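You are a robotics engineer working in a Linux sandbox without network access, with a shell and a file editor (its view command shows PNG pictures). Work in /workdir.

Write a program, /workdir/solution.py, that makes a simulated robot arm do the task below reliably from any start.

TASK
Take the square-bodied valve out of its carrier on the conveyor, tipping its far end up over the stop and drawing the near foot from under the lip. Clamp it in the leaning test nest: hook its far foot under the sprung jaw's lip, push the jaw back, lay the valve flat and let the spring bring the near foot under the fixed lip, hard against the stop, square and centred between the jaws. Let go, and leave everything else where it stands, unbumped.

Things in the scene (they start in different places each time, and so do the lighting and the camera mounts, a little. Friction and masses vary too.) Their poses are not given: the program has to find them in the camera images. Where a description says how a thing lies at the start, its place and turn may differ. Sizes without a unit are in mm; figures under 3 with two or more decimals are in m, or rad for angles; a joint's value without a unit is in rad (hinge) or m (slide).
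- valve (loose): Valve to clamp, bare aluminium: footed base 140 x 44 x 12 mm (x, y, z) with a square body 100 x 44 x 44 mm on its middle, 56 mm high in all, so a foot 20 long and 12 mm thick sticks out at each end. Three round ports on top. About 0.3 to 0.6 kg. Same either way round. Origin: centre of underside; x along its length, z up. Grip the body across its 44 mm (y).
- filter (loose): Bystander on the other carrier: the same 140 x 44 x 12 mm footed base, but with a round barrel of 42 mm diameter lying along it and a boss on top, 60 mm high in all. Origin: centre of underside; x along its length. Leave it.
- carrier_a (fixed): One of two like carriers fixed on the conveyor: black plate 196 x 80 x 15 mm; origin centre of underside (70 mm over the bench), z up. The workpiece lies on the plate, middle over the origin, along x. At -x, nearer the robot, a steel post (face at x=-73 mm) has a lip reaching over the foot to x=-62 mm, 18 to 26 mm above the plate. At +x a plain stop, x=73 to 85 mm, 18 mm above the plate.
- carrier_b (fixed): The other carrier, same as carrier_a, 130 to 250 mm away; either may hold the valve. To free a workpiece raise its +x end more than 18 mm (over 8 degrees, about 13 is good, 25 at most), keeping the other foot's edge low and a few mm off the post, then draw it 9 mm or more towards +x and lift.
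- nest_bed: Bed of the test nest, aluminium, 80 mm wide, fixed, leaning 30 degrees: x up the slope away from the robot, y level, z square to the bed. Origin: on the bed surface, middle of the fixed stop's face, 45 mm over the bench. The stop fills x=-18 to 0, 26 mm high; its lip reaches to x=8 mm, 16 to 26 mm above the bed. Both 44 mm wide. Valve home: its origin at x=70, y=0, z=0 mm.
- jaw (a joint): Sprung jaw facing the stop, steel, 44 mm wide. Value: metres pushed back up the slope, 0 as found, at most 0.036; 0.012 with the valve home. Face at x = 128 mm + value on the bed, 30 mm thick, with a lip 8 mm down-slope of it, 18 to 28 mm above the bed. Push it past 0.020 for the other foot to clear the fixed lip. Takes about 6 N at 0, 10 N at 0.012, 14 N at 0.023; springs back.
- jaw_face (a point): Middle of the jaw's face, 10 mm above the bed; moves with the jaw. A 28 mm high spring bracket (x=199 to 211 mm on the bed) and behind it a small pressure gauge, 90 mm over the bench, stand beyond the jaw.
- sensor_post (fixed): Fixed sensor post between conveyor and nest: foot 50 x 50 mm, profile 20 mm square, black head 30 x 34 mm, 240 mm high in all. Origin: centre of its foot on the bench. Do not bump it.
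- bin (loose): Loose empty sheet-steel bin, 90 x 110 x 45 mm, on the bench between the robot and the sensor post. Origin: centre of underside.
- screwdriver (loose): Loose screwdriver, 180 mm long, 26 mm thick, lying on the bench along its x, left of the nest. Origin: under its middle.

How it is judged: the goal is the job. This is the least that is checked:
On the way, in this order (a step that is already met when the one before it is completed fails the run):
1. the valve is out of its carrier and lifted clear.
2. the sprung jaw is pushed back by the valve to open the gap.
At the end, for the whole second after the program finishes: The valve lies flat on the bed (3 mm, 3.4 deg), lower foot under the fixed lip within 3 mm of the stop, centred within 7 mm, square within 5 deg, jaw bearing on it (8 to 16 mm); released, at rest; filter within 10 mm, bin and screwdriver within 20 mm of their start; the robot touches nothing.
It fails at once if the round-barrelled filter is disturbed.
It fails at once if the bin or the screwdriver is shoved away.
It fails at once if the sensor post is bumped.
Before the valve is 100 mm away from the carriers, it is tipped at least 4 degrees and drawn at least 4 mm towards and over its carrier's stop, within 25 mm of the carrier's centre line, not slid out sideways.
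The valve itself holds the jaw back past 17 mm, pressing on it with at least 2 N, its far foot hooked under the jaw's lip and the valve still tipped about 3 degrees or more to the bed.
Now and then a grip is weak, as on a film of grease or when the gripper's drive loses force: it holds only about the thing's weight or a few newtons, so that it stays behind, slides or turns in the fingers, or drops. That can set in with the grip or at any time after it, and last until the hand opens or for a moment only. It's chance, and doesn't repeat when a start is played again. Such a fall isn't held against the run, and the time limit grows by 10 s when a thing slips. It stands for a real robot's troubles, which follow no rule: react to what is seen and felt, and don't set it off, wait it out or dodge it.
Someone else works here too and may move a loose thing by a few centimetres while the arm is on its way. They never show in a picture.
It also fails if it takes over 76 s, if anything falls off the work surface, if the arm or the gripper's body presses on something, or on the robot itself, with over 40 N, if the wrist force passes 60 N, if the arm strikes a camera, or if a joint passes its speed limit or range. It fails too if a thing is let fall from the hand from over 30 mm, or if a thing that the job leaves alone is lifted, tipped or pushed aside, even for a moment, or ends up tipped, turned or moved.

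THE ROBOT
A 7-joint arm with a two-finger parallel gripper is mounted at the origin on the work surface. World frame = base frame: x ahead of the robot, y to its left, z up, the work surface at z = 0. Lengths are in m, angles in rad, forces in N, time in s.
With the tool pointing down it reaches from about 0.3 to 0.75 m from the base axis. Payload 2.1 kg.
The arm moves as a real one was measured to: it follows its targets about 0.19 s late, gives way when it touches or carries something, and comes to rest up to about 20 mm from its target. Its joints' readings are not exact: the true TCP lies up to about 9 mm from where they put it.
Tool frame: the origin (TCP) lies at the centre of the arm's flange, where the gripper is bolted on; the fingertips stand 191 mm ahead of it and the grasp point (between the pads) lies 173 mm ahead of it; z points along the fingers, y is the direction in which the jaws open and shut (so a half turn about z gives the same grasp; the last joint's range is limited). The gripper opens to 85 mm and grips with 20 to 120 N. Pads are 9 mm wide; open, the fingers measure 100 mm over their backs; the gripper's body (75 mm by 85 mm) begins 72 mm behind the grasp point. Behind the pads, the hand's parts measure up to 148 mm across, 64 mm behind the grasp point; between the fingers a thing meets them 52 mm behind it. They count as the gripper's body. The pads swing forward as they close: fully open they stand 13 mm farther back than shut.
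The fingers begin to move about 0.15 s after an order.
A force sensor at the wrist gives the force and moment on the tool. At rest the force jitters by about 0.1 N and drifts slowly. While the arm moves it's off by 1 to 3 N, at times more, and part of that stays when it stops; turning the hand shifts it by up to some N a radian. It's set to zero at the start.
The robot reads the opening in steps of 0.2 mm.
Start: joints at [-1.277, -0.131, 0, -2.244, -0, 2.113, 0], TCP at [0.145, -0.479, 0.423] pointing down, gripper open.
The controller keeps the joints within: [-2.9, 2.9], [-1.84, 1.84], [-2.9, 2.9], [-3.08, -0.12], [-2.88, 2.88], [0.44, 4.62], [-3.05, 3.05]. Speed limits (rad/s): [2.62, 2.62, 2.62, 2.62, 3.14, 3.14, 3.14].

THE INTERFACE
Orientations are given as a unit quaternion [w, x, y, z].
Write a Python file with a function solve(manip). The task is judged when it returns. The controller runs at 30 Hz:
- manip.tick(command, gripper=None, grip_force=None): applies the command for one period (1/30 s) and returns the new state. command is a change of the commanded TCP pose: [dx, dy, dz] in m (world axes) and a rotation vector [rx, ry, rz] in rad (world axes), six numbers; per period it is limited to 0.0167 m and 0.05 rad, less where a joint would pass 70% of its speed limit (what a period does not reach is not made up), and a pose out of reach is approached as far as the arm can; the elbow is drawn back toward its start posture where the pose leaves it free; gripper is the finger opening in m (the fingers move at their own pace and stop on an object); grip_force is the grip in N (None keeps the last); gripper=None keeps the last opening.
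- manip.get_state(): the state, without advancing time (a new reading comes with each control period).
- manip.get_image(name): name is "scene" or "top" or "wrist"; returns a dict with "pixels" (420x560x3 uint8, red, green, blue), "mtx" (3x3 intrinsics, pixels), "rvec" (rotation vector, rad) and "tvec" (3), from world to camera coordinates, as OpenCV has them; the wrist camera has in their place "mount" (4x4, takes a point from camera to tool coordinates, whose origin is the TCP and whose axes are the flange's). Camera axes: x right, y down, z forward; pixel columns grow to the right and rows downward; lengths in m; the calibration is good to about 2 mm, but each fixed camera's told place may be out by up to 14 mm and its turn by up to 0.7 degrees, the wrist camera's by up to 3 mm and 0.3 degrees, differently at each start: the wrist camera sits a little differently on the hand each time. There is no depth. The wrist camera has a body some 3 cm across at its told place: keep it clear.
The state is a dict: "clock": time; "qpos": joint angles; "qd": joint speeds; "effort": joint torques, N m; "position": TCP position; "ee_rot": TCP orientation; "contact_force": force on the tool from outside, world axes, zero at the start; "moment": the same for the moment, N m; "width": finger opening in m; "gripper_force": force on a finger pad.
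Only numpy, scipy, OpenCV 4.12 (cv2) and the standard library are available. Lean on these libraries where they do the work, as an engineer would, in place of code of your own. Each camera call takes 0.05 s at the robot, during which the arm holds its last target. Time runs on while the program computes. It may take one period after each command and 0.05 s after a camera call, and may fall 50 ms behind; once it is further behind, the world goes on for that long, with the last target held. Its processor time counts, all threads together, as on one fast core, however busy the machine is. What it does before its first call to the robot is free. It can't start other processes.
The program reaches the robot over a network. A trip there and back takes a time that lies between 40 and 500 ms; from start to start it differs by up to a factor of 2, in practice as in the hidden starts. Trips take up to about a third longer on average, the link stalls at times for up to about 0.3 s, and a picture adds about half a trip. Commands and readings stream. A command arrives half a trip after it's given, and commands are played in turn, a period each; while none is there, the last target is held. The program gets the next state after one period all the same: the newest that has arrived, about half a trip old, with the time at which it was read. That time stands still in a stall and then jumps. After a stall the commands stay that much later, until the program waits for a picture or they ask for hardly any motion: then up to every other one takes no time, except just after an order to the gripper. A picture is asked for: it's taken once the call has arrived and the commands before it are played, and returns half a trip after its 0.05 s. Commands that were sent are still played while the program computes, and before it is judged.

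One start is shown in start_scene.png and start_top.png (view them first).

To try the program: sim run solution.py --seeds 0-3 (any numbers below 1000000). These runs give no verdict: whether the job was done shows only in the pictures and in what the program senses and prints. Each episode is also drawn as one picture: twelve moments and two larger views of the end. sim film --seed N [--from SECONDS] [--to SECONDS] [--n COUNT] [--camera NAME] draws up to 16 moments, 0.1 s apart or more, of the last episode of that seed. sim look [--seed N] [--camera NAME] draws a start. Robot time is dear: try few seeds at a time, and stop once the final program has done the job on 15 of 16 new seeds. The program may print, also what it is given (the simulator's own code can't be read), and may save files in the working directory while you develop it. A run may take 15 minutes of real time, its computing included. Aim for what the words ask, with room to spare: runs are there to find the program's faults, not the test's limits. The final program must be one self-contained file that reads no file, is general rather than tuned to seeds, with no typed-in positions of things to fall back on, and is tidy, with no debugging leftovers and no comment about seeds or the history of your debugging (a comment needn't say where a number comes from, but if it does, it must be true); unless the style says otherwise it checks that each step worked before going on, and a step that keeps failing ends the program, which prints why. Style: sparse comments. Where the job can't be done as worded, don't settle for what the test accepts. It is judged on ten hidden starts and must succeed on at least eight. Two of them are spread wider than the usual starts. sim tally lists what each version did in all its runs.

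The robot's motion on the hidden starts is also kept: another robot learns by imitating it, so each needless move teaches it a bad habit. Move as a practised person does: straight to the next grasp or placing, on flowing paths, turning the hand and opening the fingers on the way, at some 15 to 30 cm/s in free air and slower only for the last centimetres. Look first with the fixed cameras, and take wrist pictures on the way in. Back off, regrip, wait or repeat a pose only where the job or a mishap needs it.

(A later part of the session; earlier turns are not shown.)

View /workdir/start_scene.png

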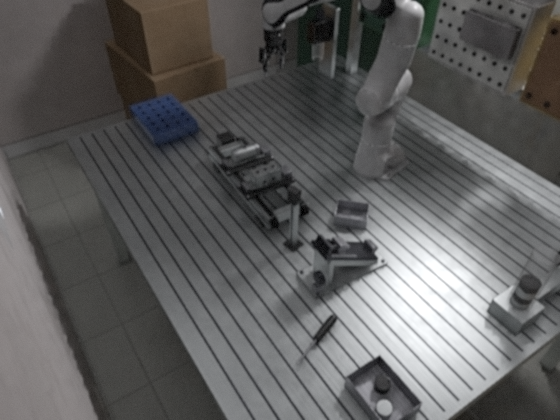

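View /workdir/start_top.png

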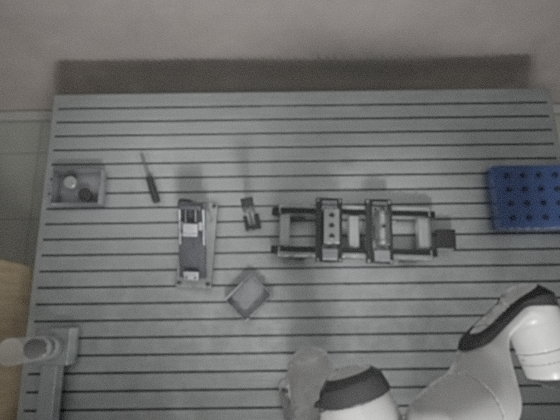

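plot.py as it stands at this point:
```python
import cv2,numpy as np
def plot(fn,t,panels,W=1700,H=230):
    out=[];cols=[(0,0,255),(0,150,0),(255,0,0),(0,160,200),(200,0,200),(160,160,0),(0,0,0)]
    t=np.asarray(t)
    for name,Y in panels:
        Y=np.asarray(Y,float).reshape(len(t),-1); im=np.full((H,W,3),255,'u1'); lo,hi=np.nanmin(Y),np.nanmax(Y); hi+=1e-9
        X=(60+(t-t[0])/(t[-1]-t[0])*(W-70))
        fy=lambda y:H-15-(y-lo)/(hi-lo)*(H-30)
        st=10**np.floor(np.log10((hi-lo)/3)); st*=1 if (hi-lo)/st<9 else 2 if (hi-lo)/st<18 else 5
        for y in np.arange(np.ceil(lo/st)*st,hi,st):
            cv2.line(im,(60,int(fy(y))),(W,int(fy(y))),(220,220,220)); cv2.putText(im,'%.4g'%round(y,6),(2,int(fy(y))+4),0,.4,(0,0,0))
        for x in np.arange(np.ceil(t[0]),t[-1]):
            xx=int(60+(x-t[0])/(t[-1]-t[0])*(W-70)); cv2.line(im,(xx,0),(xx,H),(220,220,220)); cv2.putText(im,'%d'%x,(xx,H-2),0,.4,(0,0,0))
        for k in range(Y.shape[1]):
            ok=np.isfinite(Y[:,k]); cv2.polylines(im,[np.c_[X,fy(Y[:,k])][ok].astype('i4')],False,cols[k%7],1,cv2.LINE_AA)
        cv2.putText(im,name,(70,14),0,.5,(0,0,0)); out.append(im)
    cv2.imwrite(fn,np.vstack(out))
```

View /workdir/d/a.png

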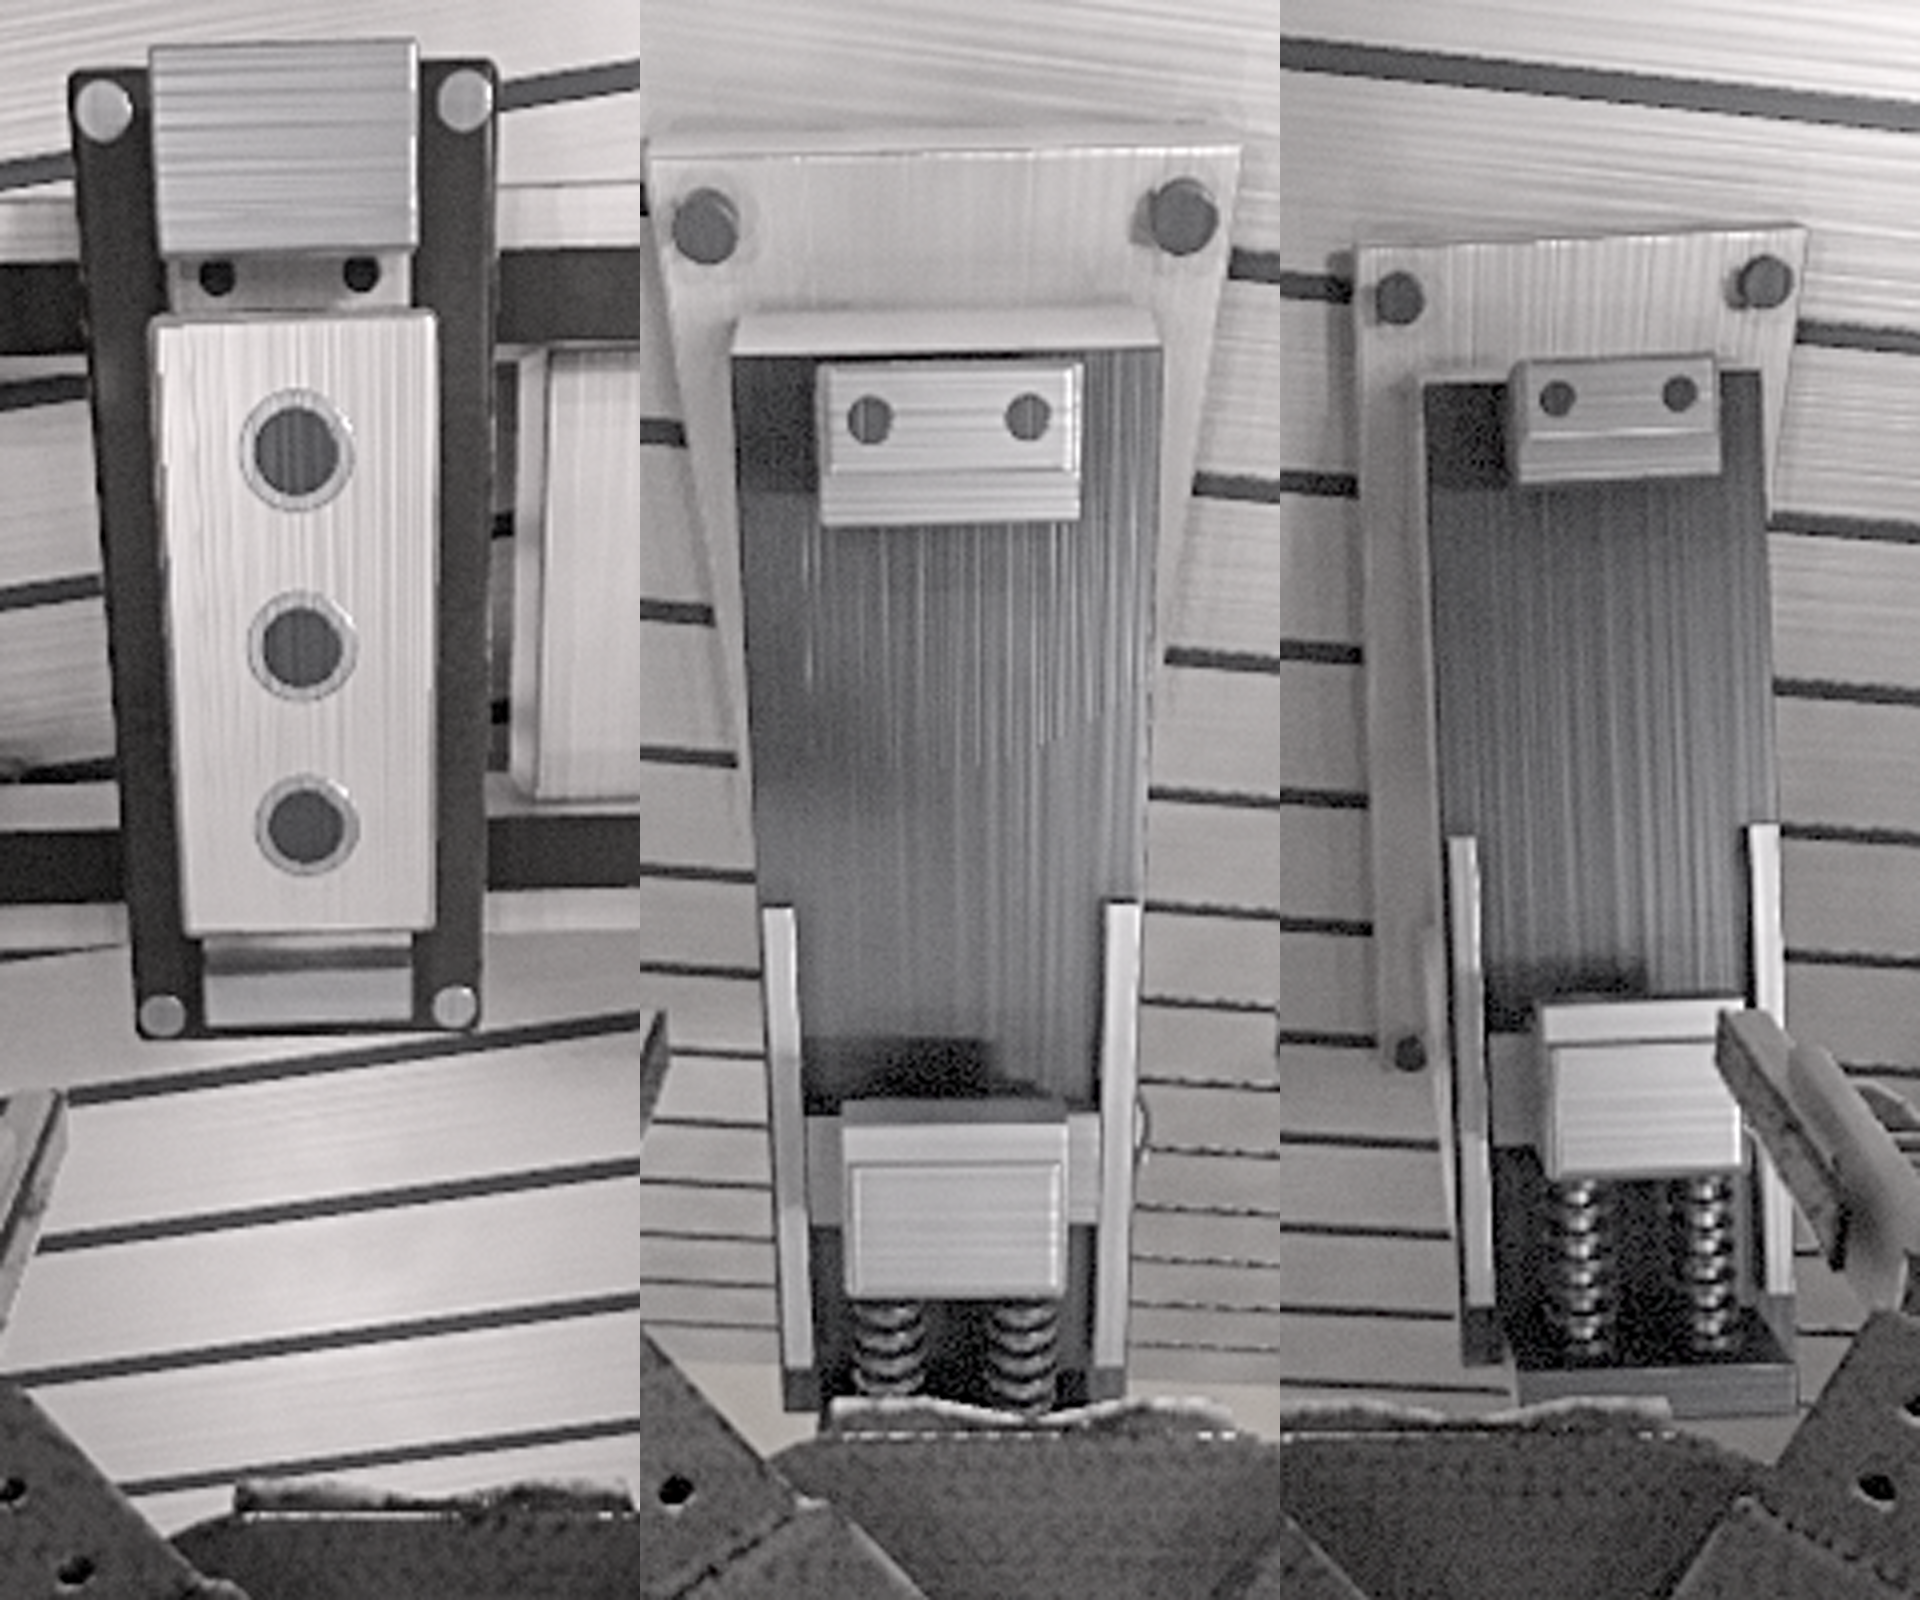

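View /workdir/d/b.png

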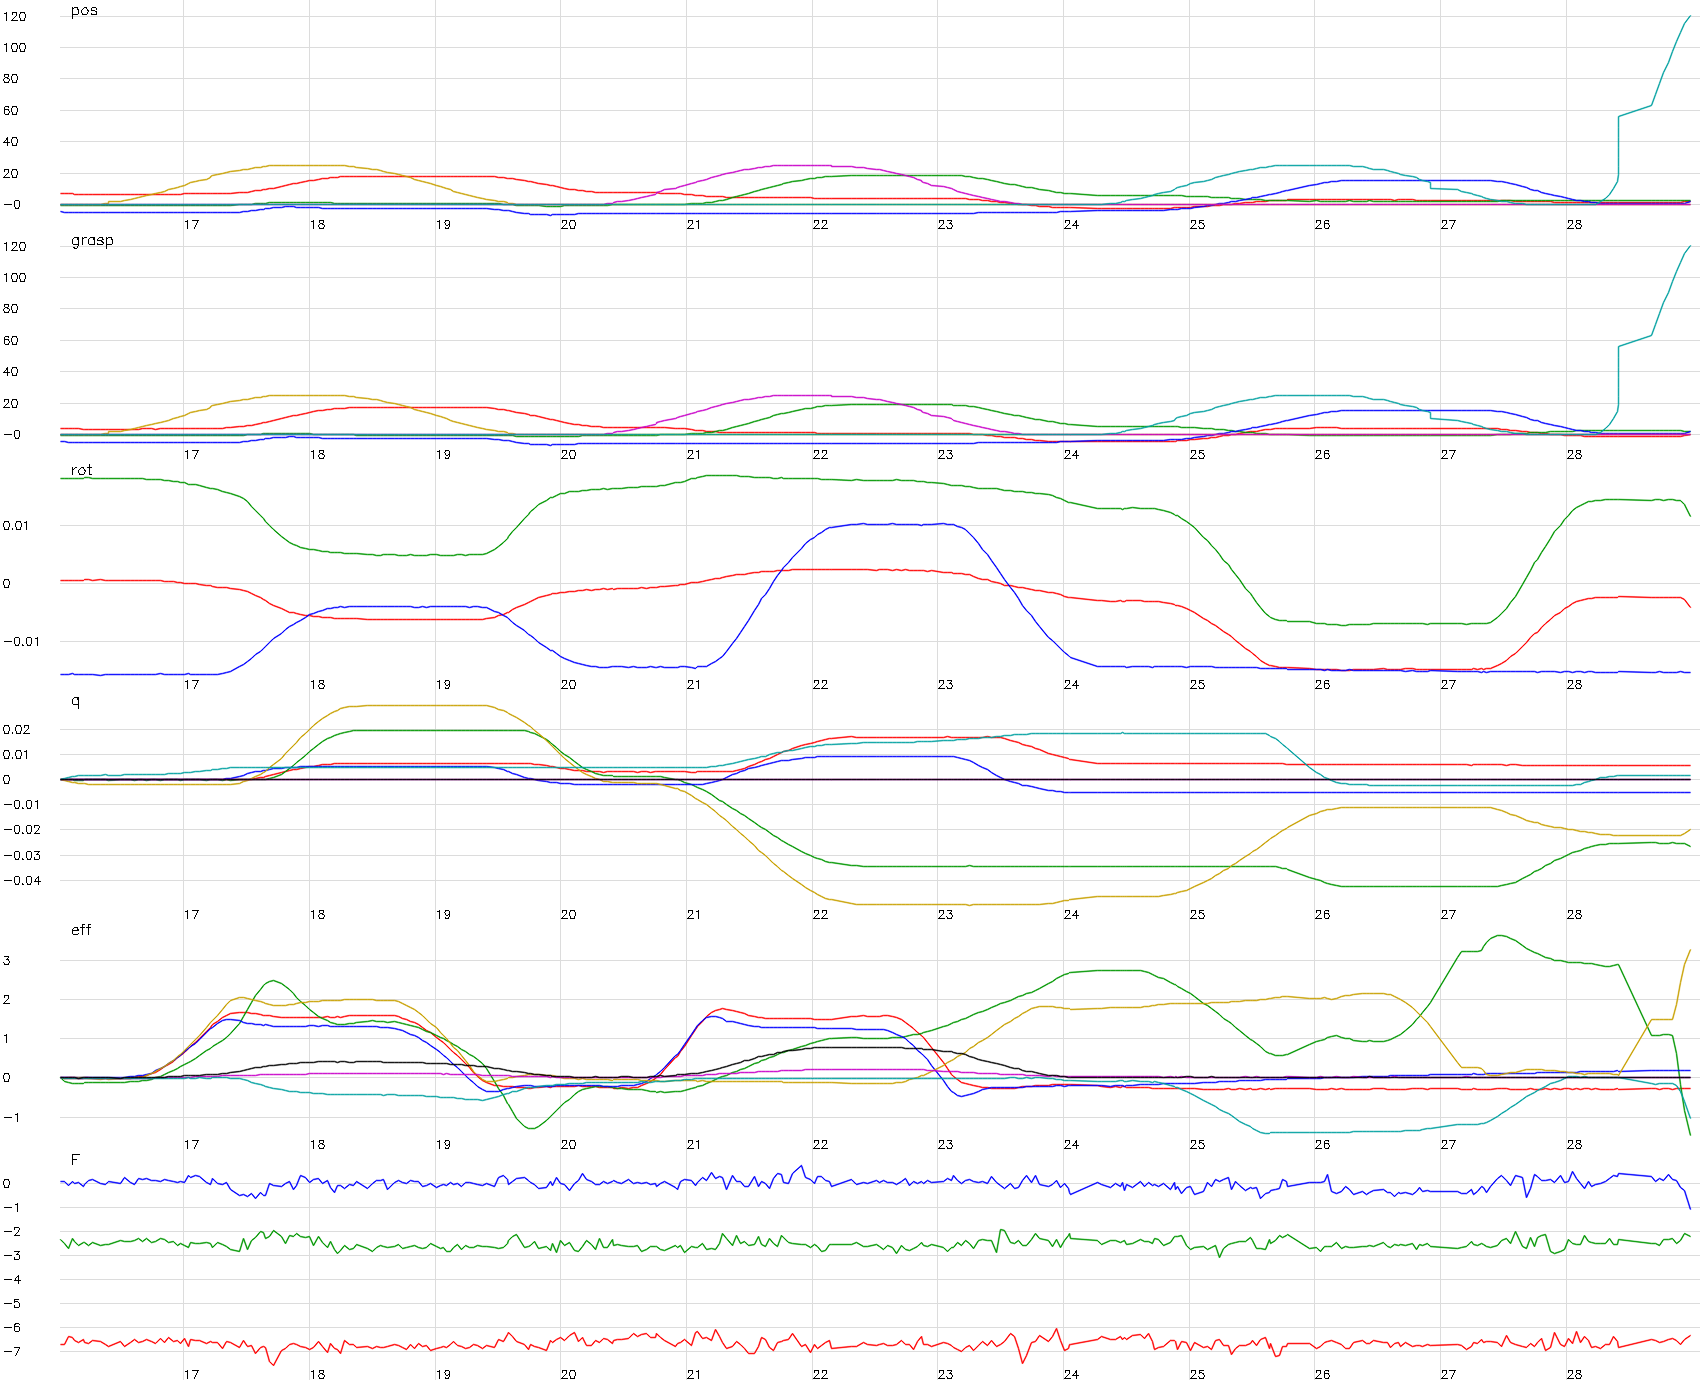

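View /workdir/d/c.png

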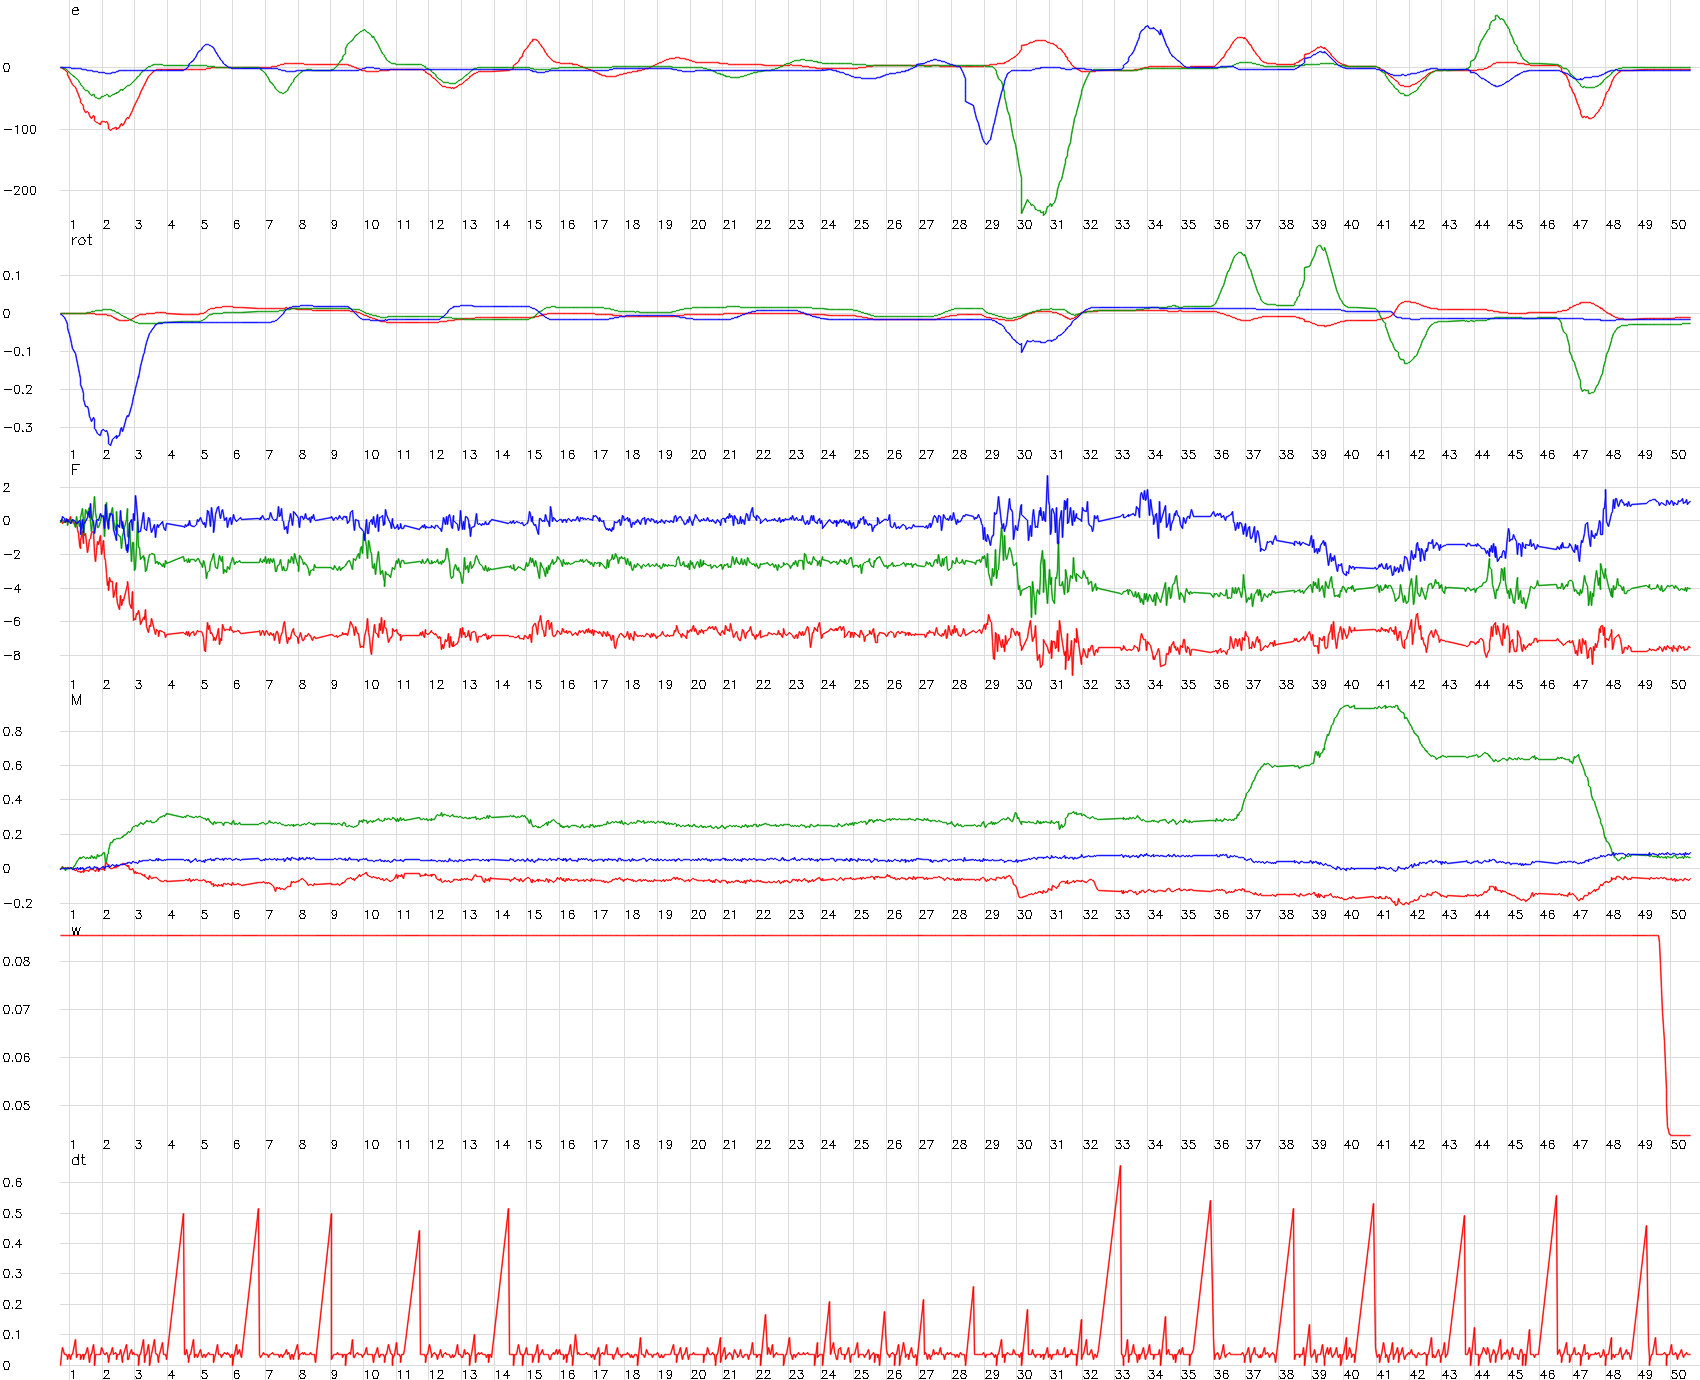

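```bash
cd /workdir; cat > kin.py <<'E'
import numpy as np
from scipy.spatial.transform import Rotation as Ro
DH=[(0,.333,0),(0,0,-np.pi/2),(0,.316,np.pi/2),(.0825,0,np.pi/2),(-.0825,.384,-np.pi/2),(0,0,np.pi/2),(.088,.107,np.pi/2)]
def frames(q):
    T=np.eye(4);o=[]
    for (a,d,al),t in zip(DH,q):
        ca,sa,c,s=np.cos(al),np.sin(al),np.cos(t),np.sin(t)
        T=T@np.array([[c,-s,0,a],[s*ca,c*ca,-sa,-d*sa],[s*sa,c*sa,ca,d*ca],[0,0,0,1]]);o.append(T)
    return np.array(o)
def fkj(q):
    F=frames(q);z=F[:,:3,2];return F[-1],np.vstack([np.cross(z,F[-1,:3,3]-F[:,:3,3]).T,z.T])
def greg(q):
    F=frames(q);Y=np.zeros((7,28));g=np.array([0,0,9.81])
    for i in range(7):
        for j in range(i+1):
            w=np.cross(g,F[j,:3,2]);Y[j,4*i]=w@(F[i,:3,3]-F[j,:3,3]);Y[j,4*i+1:4*i+4]=w@F[i,:3,:3]
    return Y
E
cat > an2.py <<'E'
import pickle,numpy as np
from kin import *
from plot import plot
np.set_printoptions(precision=3,suppress=True,linewidth=200)
o=pickle.load(open('d/ex1.pkl','rb'));L=o['log']
A=lambda k:np.array([l[k] for l in L])
t=A('clock');q=A('qpos');qd=A('qd');tau=A('effort');cp=A('cp');cR=Ro.from_quat(A('cq'),scalar_first=True)
TJ=[fkj(x) for x in q];J=np.array([j for _,j in TJ]);T=np.array([x for x,_ in TJ])
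print('fk err',np.abs(T[:,:3,3]-A('position')).max(0),np.abs((Ro.from_matrix(T[:,:3,:3])*Ro.from_quat(A('ee_rot'),scalar_first=True).inv()).as_rotvec()).max(0))
q0=np.array([-1.277,-.131,0,-2.244,0,2.113,0]);print(fkj(q0)[0][:3,3],cp[0])
off=fkj(q0)[0][:3,3]-cp[0]
G=np.array([greg(x) for x in q])
from scipy.linalg import null_space
best=None
for ns in (0,.02,.05,.1,.3):
  x=q0.copy();Q=[]
  dR=Ro.from_matrix(fkj(q0)[0][:3,:3])
  for k in range(len(t)):
    Tt,j=fkj(x); x=x+ns*(np.eye(7)-np.linalg.pinv(j)@j)@(q0-x)
    for it in range(2):
        Tt,j=fkj(x); e=np.r_[cp[k]+off-Tt[:3,3],(cR[k]*cR[0].inv()*dR*Ro.from_matrix(Tt[:3,:3]).inv()).as_rotvec()]
        x=x+np.linalg.pinv(j)@e
    Q.append(x)
  Q=np.array(Q)
  for dl in (8,9,10,11,12,13):
    idx=np.maximum(np.arange(len(t))-dl,0)
    E=Q[idx]-q
    cv=np.abs(Q-Q[np.maximum(np.arange(len(t))-20,0)]).max(1)
    sel=(cv<.012)
    for b in o['ims']: sel[b[3]:b[3]+14]=False
    rows=[]
    for k in np.where(sel)[0]:
        j=J[k];je=j@E[k];jv=j@qd[k]
        rows.append(np.c_[np.diag(E[k]),j[:3].T@je[:3],j[3:].T@je[3:],-np.diag(qd[k]),-j[:3].T@jv[:3],-j[3:].T@jv[3:],G[k]])
    X=np.vstack(rows);y=tau[sel].ravel();w=np.linalg.lstsq(X,y,rcond=1e-8)[0];r=(y-X@w).reshape(-1,7)
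    print(ns,dl,sel.sum(),r.std(0),w[:9],w[9:18])
    if best is None or r.std()<best[0]: best=(r.std(),w,Q,E)
_,w,Q,E=best
fr=tau-G@w[18:]
pickle.dump((w,Q),open('d/id1.pkl','wb'))
plot('d/b.png',t,[('j%d'%j,np.c_[np.clip(fr[:,j],-2.5,2.5),np.clip(qd[:,j]*20,-2,2)]) for j in range(7)]+[('E',np.clip(E,-.05,.05))])
E
python3 an2.py
```

View /workdir/d/b.png

```text
fk err [0. 0. 0.] [0. 0. 0.]
[ 0.145 -0.479  0.423] [ 0.145 -0.478  0.421]
0 8 273 [0.758 0.818 0.449 0.37  0.4   0.34  0.406] [ 1.162  1.492  0.496 27.805 -0.007 12.01  -0.566  7.989 -0.349] [-12.863 -19.331  -9.555  -5.019 -40.034 -28.536 -17.083 -22.632  -9.702]
0 9 273 [0.758 0.818 0.449 0.37  0.4   0.34  0.406] [ 1.163  1.488  0.495 27.808 -0.006 12.018 -0.566  8.021 -0.351] [-12.864 -19.328  -9.552  -5.031 -40.034 -28.553 -17.084 -22.688  -9.706]
0 10 273 [0.758 0.818 0.449 0.37  0.4   0.34  0.406] [ 1.163  1.484  0.495 27.815 -0.006 12.022 -0.567  8.035 -0.353] [-12.864 -19.317  -9.551  -5.06  -40.034 -28.591 -17.084 -22.788  -9.708]
0 11 273 [0.758 0.818 0.449 0.37  0.4   0.34  0.406] [ 1.163  1.48   0.495 27.827 -0.007 12.023 -0.567  8.028 -0.353] [-12.863 -19.298  -9.551  -5.118 -40.035 -28.654 -17.084 -22.934  -9.712]
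0 12 273 [0.758 0.818 0.449 0.37  0.4   0.34  0.406] [ 1.163  1.476  0.495 27.841 -0.009 12.022 -0.567  7.998 -0.352] [-12.86  -19.27   -9.554  -5.214 -40.036 -28.745 -17.083 -23.128  -9.717]
0 13 273 [0.758 0.818 0.449 0.37  0.4   0.34  0.406] [ 1.162  1.473  0.496 27.859 -0.011 12.018 -0.567  7.945 -0.349] [-12.854 -19.233  -9.559  -5.356 -40.037 -28.867 -17.082 -23.37   -9.725]
0.02 8 207 [0.696 0.549 0.359 0.383 0.275 0.364 0.331] [  1.86    8.906   0.346  30.09   -1.452  11.606  -0.65  117.005   4.85 ] [-19.021 -19.999 -16.542   2.144  -2.754 -26.767 -24.223 -57.731   3.403]
0.02 9 207 [0.696 0.547 0.358 0.383 0.274 0.364 0.33 ] [  1.862   8.909   0.342  30.153  -1.462  11.569  -0.646 117.344   4.884] [-19.031 -19.903 -16.491   2.162  -2.913 -26.814 -24.201 -58.338   3.435]
0.02 10 207 [0.695 0.546 0.357 0.382 0.274 0.364 0.33 ] [  1.864   8.915   0.339  30.199  -1.473  11.543  -0.643 117.579   4.908] [-19.046 -19.824 -16.428   2.147  -3.033 -26.889 -24.183 -59.24    3.452]
0.02 11 207 [0.695 0.545 0.357 0.382 0.273 0.364 0.33 ] [  1.865   8.925   0.337  30.225  -1.485  11.525  -0.641 117.723   4.922] [-19.069 -19.764 -16.35    2.076  -3.127 -26.995 -24.169 -60.489   3.453]
0.02 12 207 [0.695 0.545 0.357 0.382 0.273 0.364 0.33 ] [  1.866   8.941   0.334  30.225  -1.498  11.514  -0.64  117.784   4.927] [-19.102 -19.725 -16.251   1.927  -3.201 -27.139 -24.159 -62.128   3.44 ]
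0.02 13 207 [0.694 0.545 0.357 0.382 0.273 0.364 0.33 ] [  1.867   8.963   0.331  30.2    -1.514  11.511  -0.639 117.78    4.921] [-19.15  -19.702 -16.122   1.685  -3.265 -27.325 -24.161 -64.264   3.43 ]
0.05 8 224 [0.556 0.63  0.369 0.39  0.319 0.425 0.367] [ 2.207  5.804 -0.318 31.404 -0.524 11.223 -1.02  85.45   1.52 ] [-15.822 -26.667  -2.699   6.243 -34.331 -25.889 -19.536 -50.175  -1.516]
0.05 9 224 [0.555 0.629 0.369 0.389 0.319 0.425 0.367] [ 2.208  5.775 -0.322 31.445 -0.512 11.231 -1.02  85.589  1.535] [-15.844 -26.636  -2.669   6.251 -34.42  -25.856 -19.527 -50.637  -1.498]
0.05 10 224 [0.555 0.629 0.368 0.389 0.319 0.425 0.367] [ 2.208  5.752 -0.325 31.472 -0.504 11.24  -1.02  85.615  1.543] [-15.868 -26.607  -2.641   6.221 -34.471 -25.865 -19.519 -51.343  -1.491]
0.05 11 224 [0.554 0.629 0.368 0.389 0.319 0.425 0.367] [ 2.208  5.738 -0.325 31.479 -0.5   11.253 -1.02  85.531  1.543] [-15.895 -26.581  -2.614   6.128 -34.485 -25.917 -19.515 -52.33   -1.497]
0.05 12 224 [0.554 0.629 0.368 0.389 0.319 0.425 0.367] [ 2.206  5.736 -0.324 31.462 -0.5   11.272 -1.02  85.339  1.535] [-15.926 -26.558  -2.586   5.949 -34.46  -26.011 -19.512 -53.625  -1.516]
0.05 13 224 [0.554 0.63  0.368 0.39  0.319 0.425 0.367] [ 2.205  5.745 -0.32  31.416 -0.504 11.298 -1.021 85.035  1.519] [-15.96  -26.539  -2.558   5.668 -34.397 -26.149 -19.513 -55.248  -1.547]
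0.1 8 246 [0.664 0.654 0.429 0.47  0.324 0.41  0.365] [ 1.857  9.343  0.586 28.093 -0.788  9.178 -0.629 55.917  2.389] [-10.643 -14.588  -6.797   4.801 -35.444 -31.483 -14.005 -27.122  -8.298]
0.1 9 246 [0.664 0.654 0.429 0.47  0.324 0.411 0.365] [ 1.858  9.34   0.586 28.112 -0.789  9.178 -0.628 56.029  2.397] [-10.649 -14.575  -6.79    4.804 -35.442 -31.487 -14.001 -27.32   -8.305]
0.1 10 246 [0.664 0.653 0.429 0.47  0.324 0.411 0.365] [ 1.858  9.337  0.586 28.126 -0.791  9.179 -0.628 56.064  2.402] [-10.651 -14.563  -6.786   4.778 -35.446 -31.514 -14.    -27.628  -8.324]
0.1 11 246 [0.664 0.653 0.429 0.47  0.324 0.411 0.365] [ 1.858  9.335  0.586 28.132 -0.792  9.181 -0.627 56.018  2.403] [-10.651 -14.555  -6.786   4.709 -35.456 -31.568 -14.001 -28.063  -8.358]
0.1 12 246 [0.664 0.654 0.429 0.47  0.324 0.411 0.365] [ 1.858  9.333  0.587 28.128 -0.794  9.187 -0.627 55.889  2.402] [-10.647 -14.553  -6.79    4.584 -35.472 -31.65  -14.004 -28.637  -8.406]
0.1 13 246 [0.664 0.654 0.43  0.47  0.324 0.41  0.366] [ 1.858  9.331  0.588 28.112 -0.796  9.195 -0.626 55.67   2.396] [-10.639 -14.557  -6.799   4.396 -35.495 -31.762 -14.009 -29.358  -8.469]
0.3 8 267 [0.741 0.83  0.475 0.396 0.391 0.332 0.409] [ 1.414  1.745  0.571 27.723  0.128 11.946 -0.624  6.346  0.221] [-11.547 -18.33   -9.609  -5.708 -38.578 -31.113 -16.839 -23.776  -9.983]
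0.3 9 267 [0.741 0.83  0.474 0.395 0.391 0.332 0.409] [ 1.414  1.739  0.571 27.723  0.128 11.954 -0.624  6.408  0.216] [-11.548 -18.327  -9.607  -5.724 -38.58  -31.135 -16.842 -23.809  -9.989]
0.3 10 267 [0.741 0.83  0.474 0.395 0.391 0.332 0.409] [ 1.414  1.733  0.571 27.729  0.128 11.959 -0.625  6.441  0.213] [-11.548 -18.318  -9.606  -5.754 -38.581 -31.179 -16.843 -23.893  -9.992]
0.3 11 267 [0.741 0.83  0.474 0.395 0.391 0.332 0.409] [ 1.414  1.727  0.571 27.741  0.127 11.961 -0.625  6.445  0.213] [-11.548 -18.303  -9.606  -5.809 -38.583 -31.249 -16.843 -24.031  -9.994]
0.3 12 267 [0.741 0.83  0.475 0.396 0.391 0.332 0.409] [ 1.414  1.722  0.571 27.758  0.126 11.961 -0.625  6.419  0.214] [-11.547 -18.281  -9.606  -5.897 -38.584 -31.347 -16.841 -24.224  -9.996]
0.3 13 267 [0.741 0.83  0.475 0.396 0.391 0.331 0.409] [ 1.414  1.717  0.571 27.782  0.124 11.959 -0.625  6.363  0.218] [-11.545 -18.25   -9.608  -6.027 -38.586 -31.478 -16.838 -24.473  -9.997]
```

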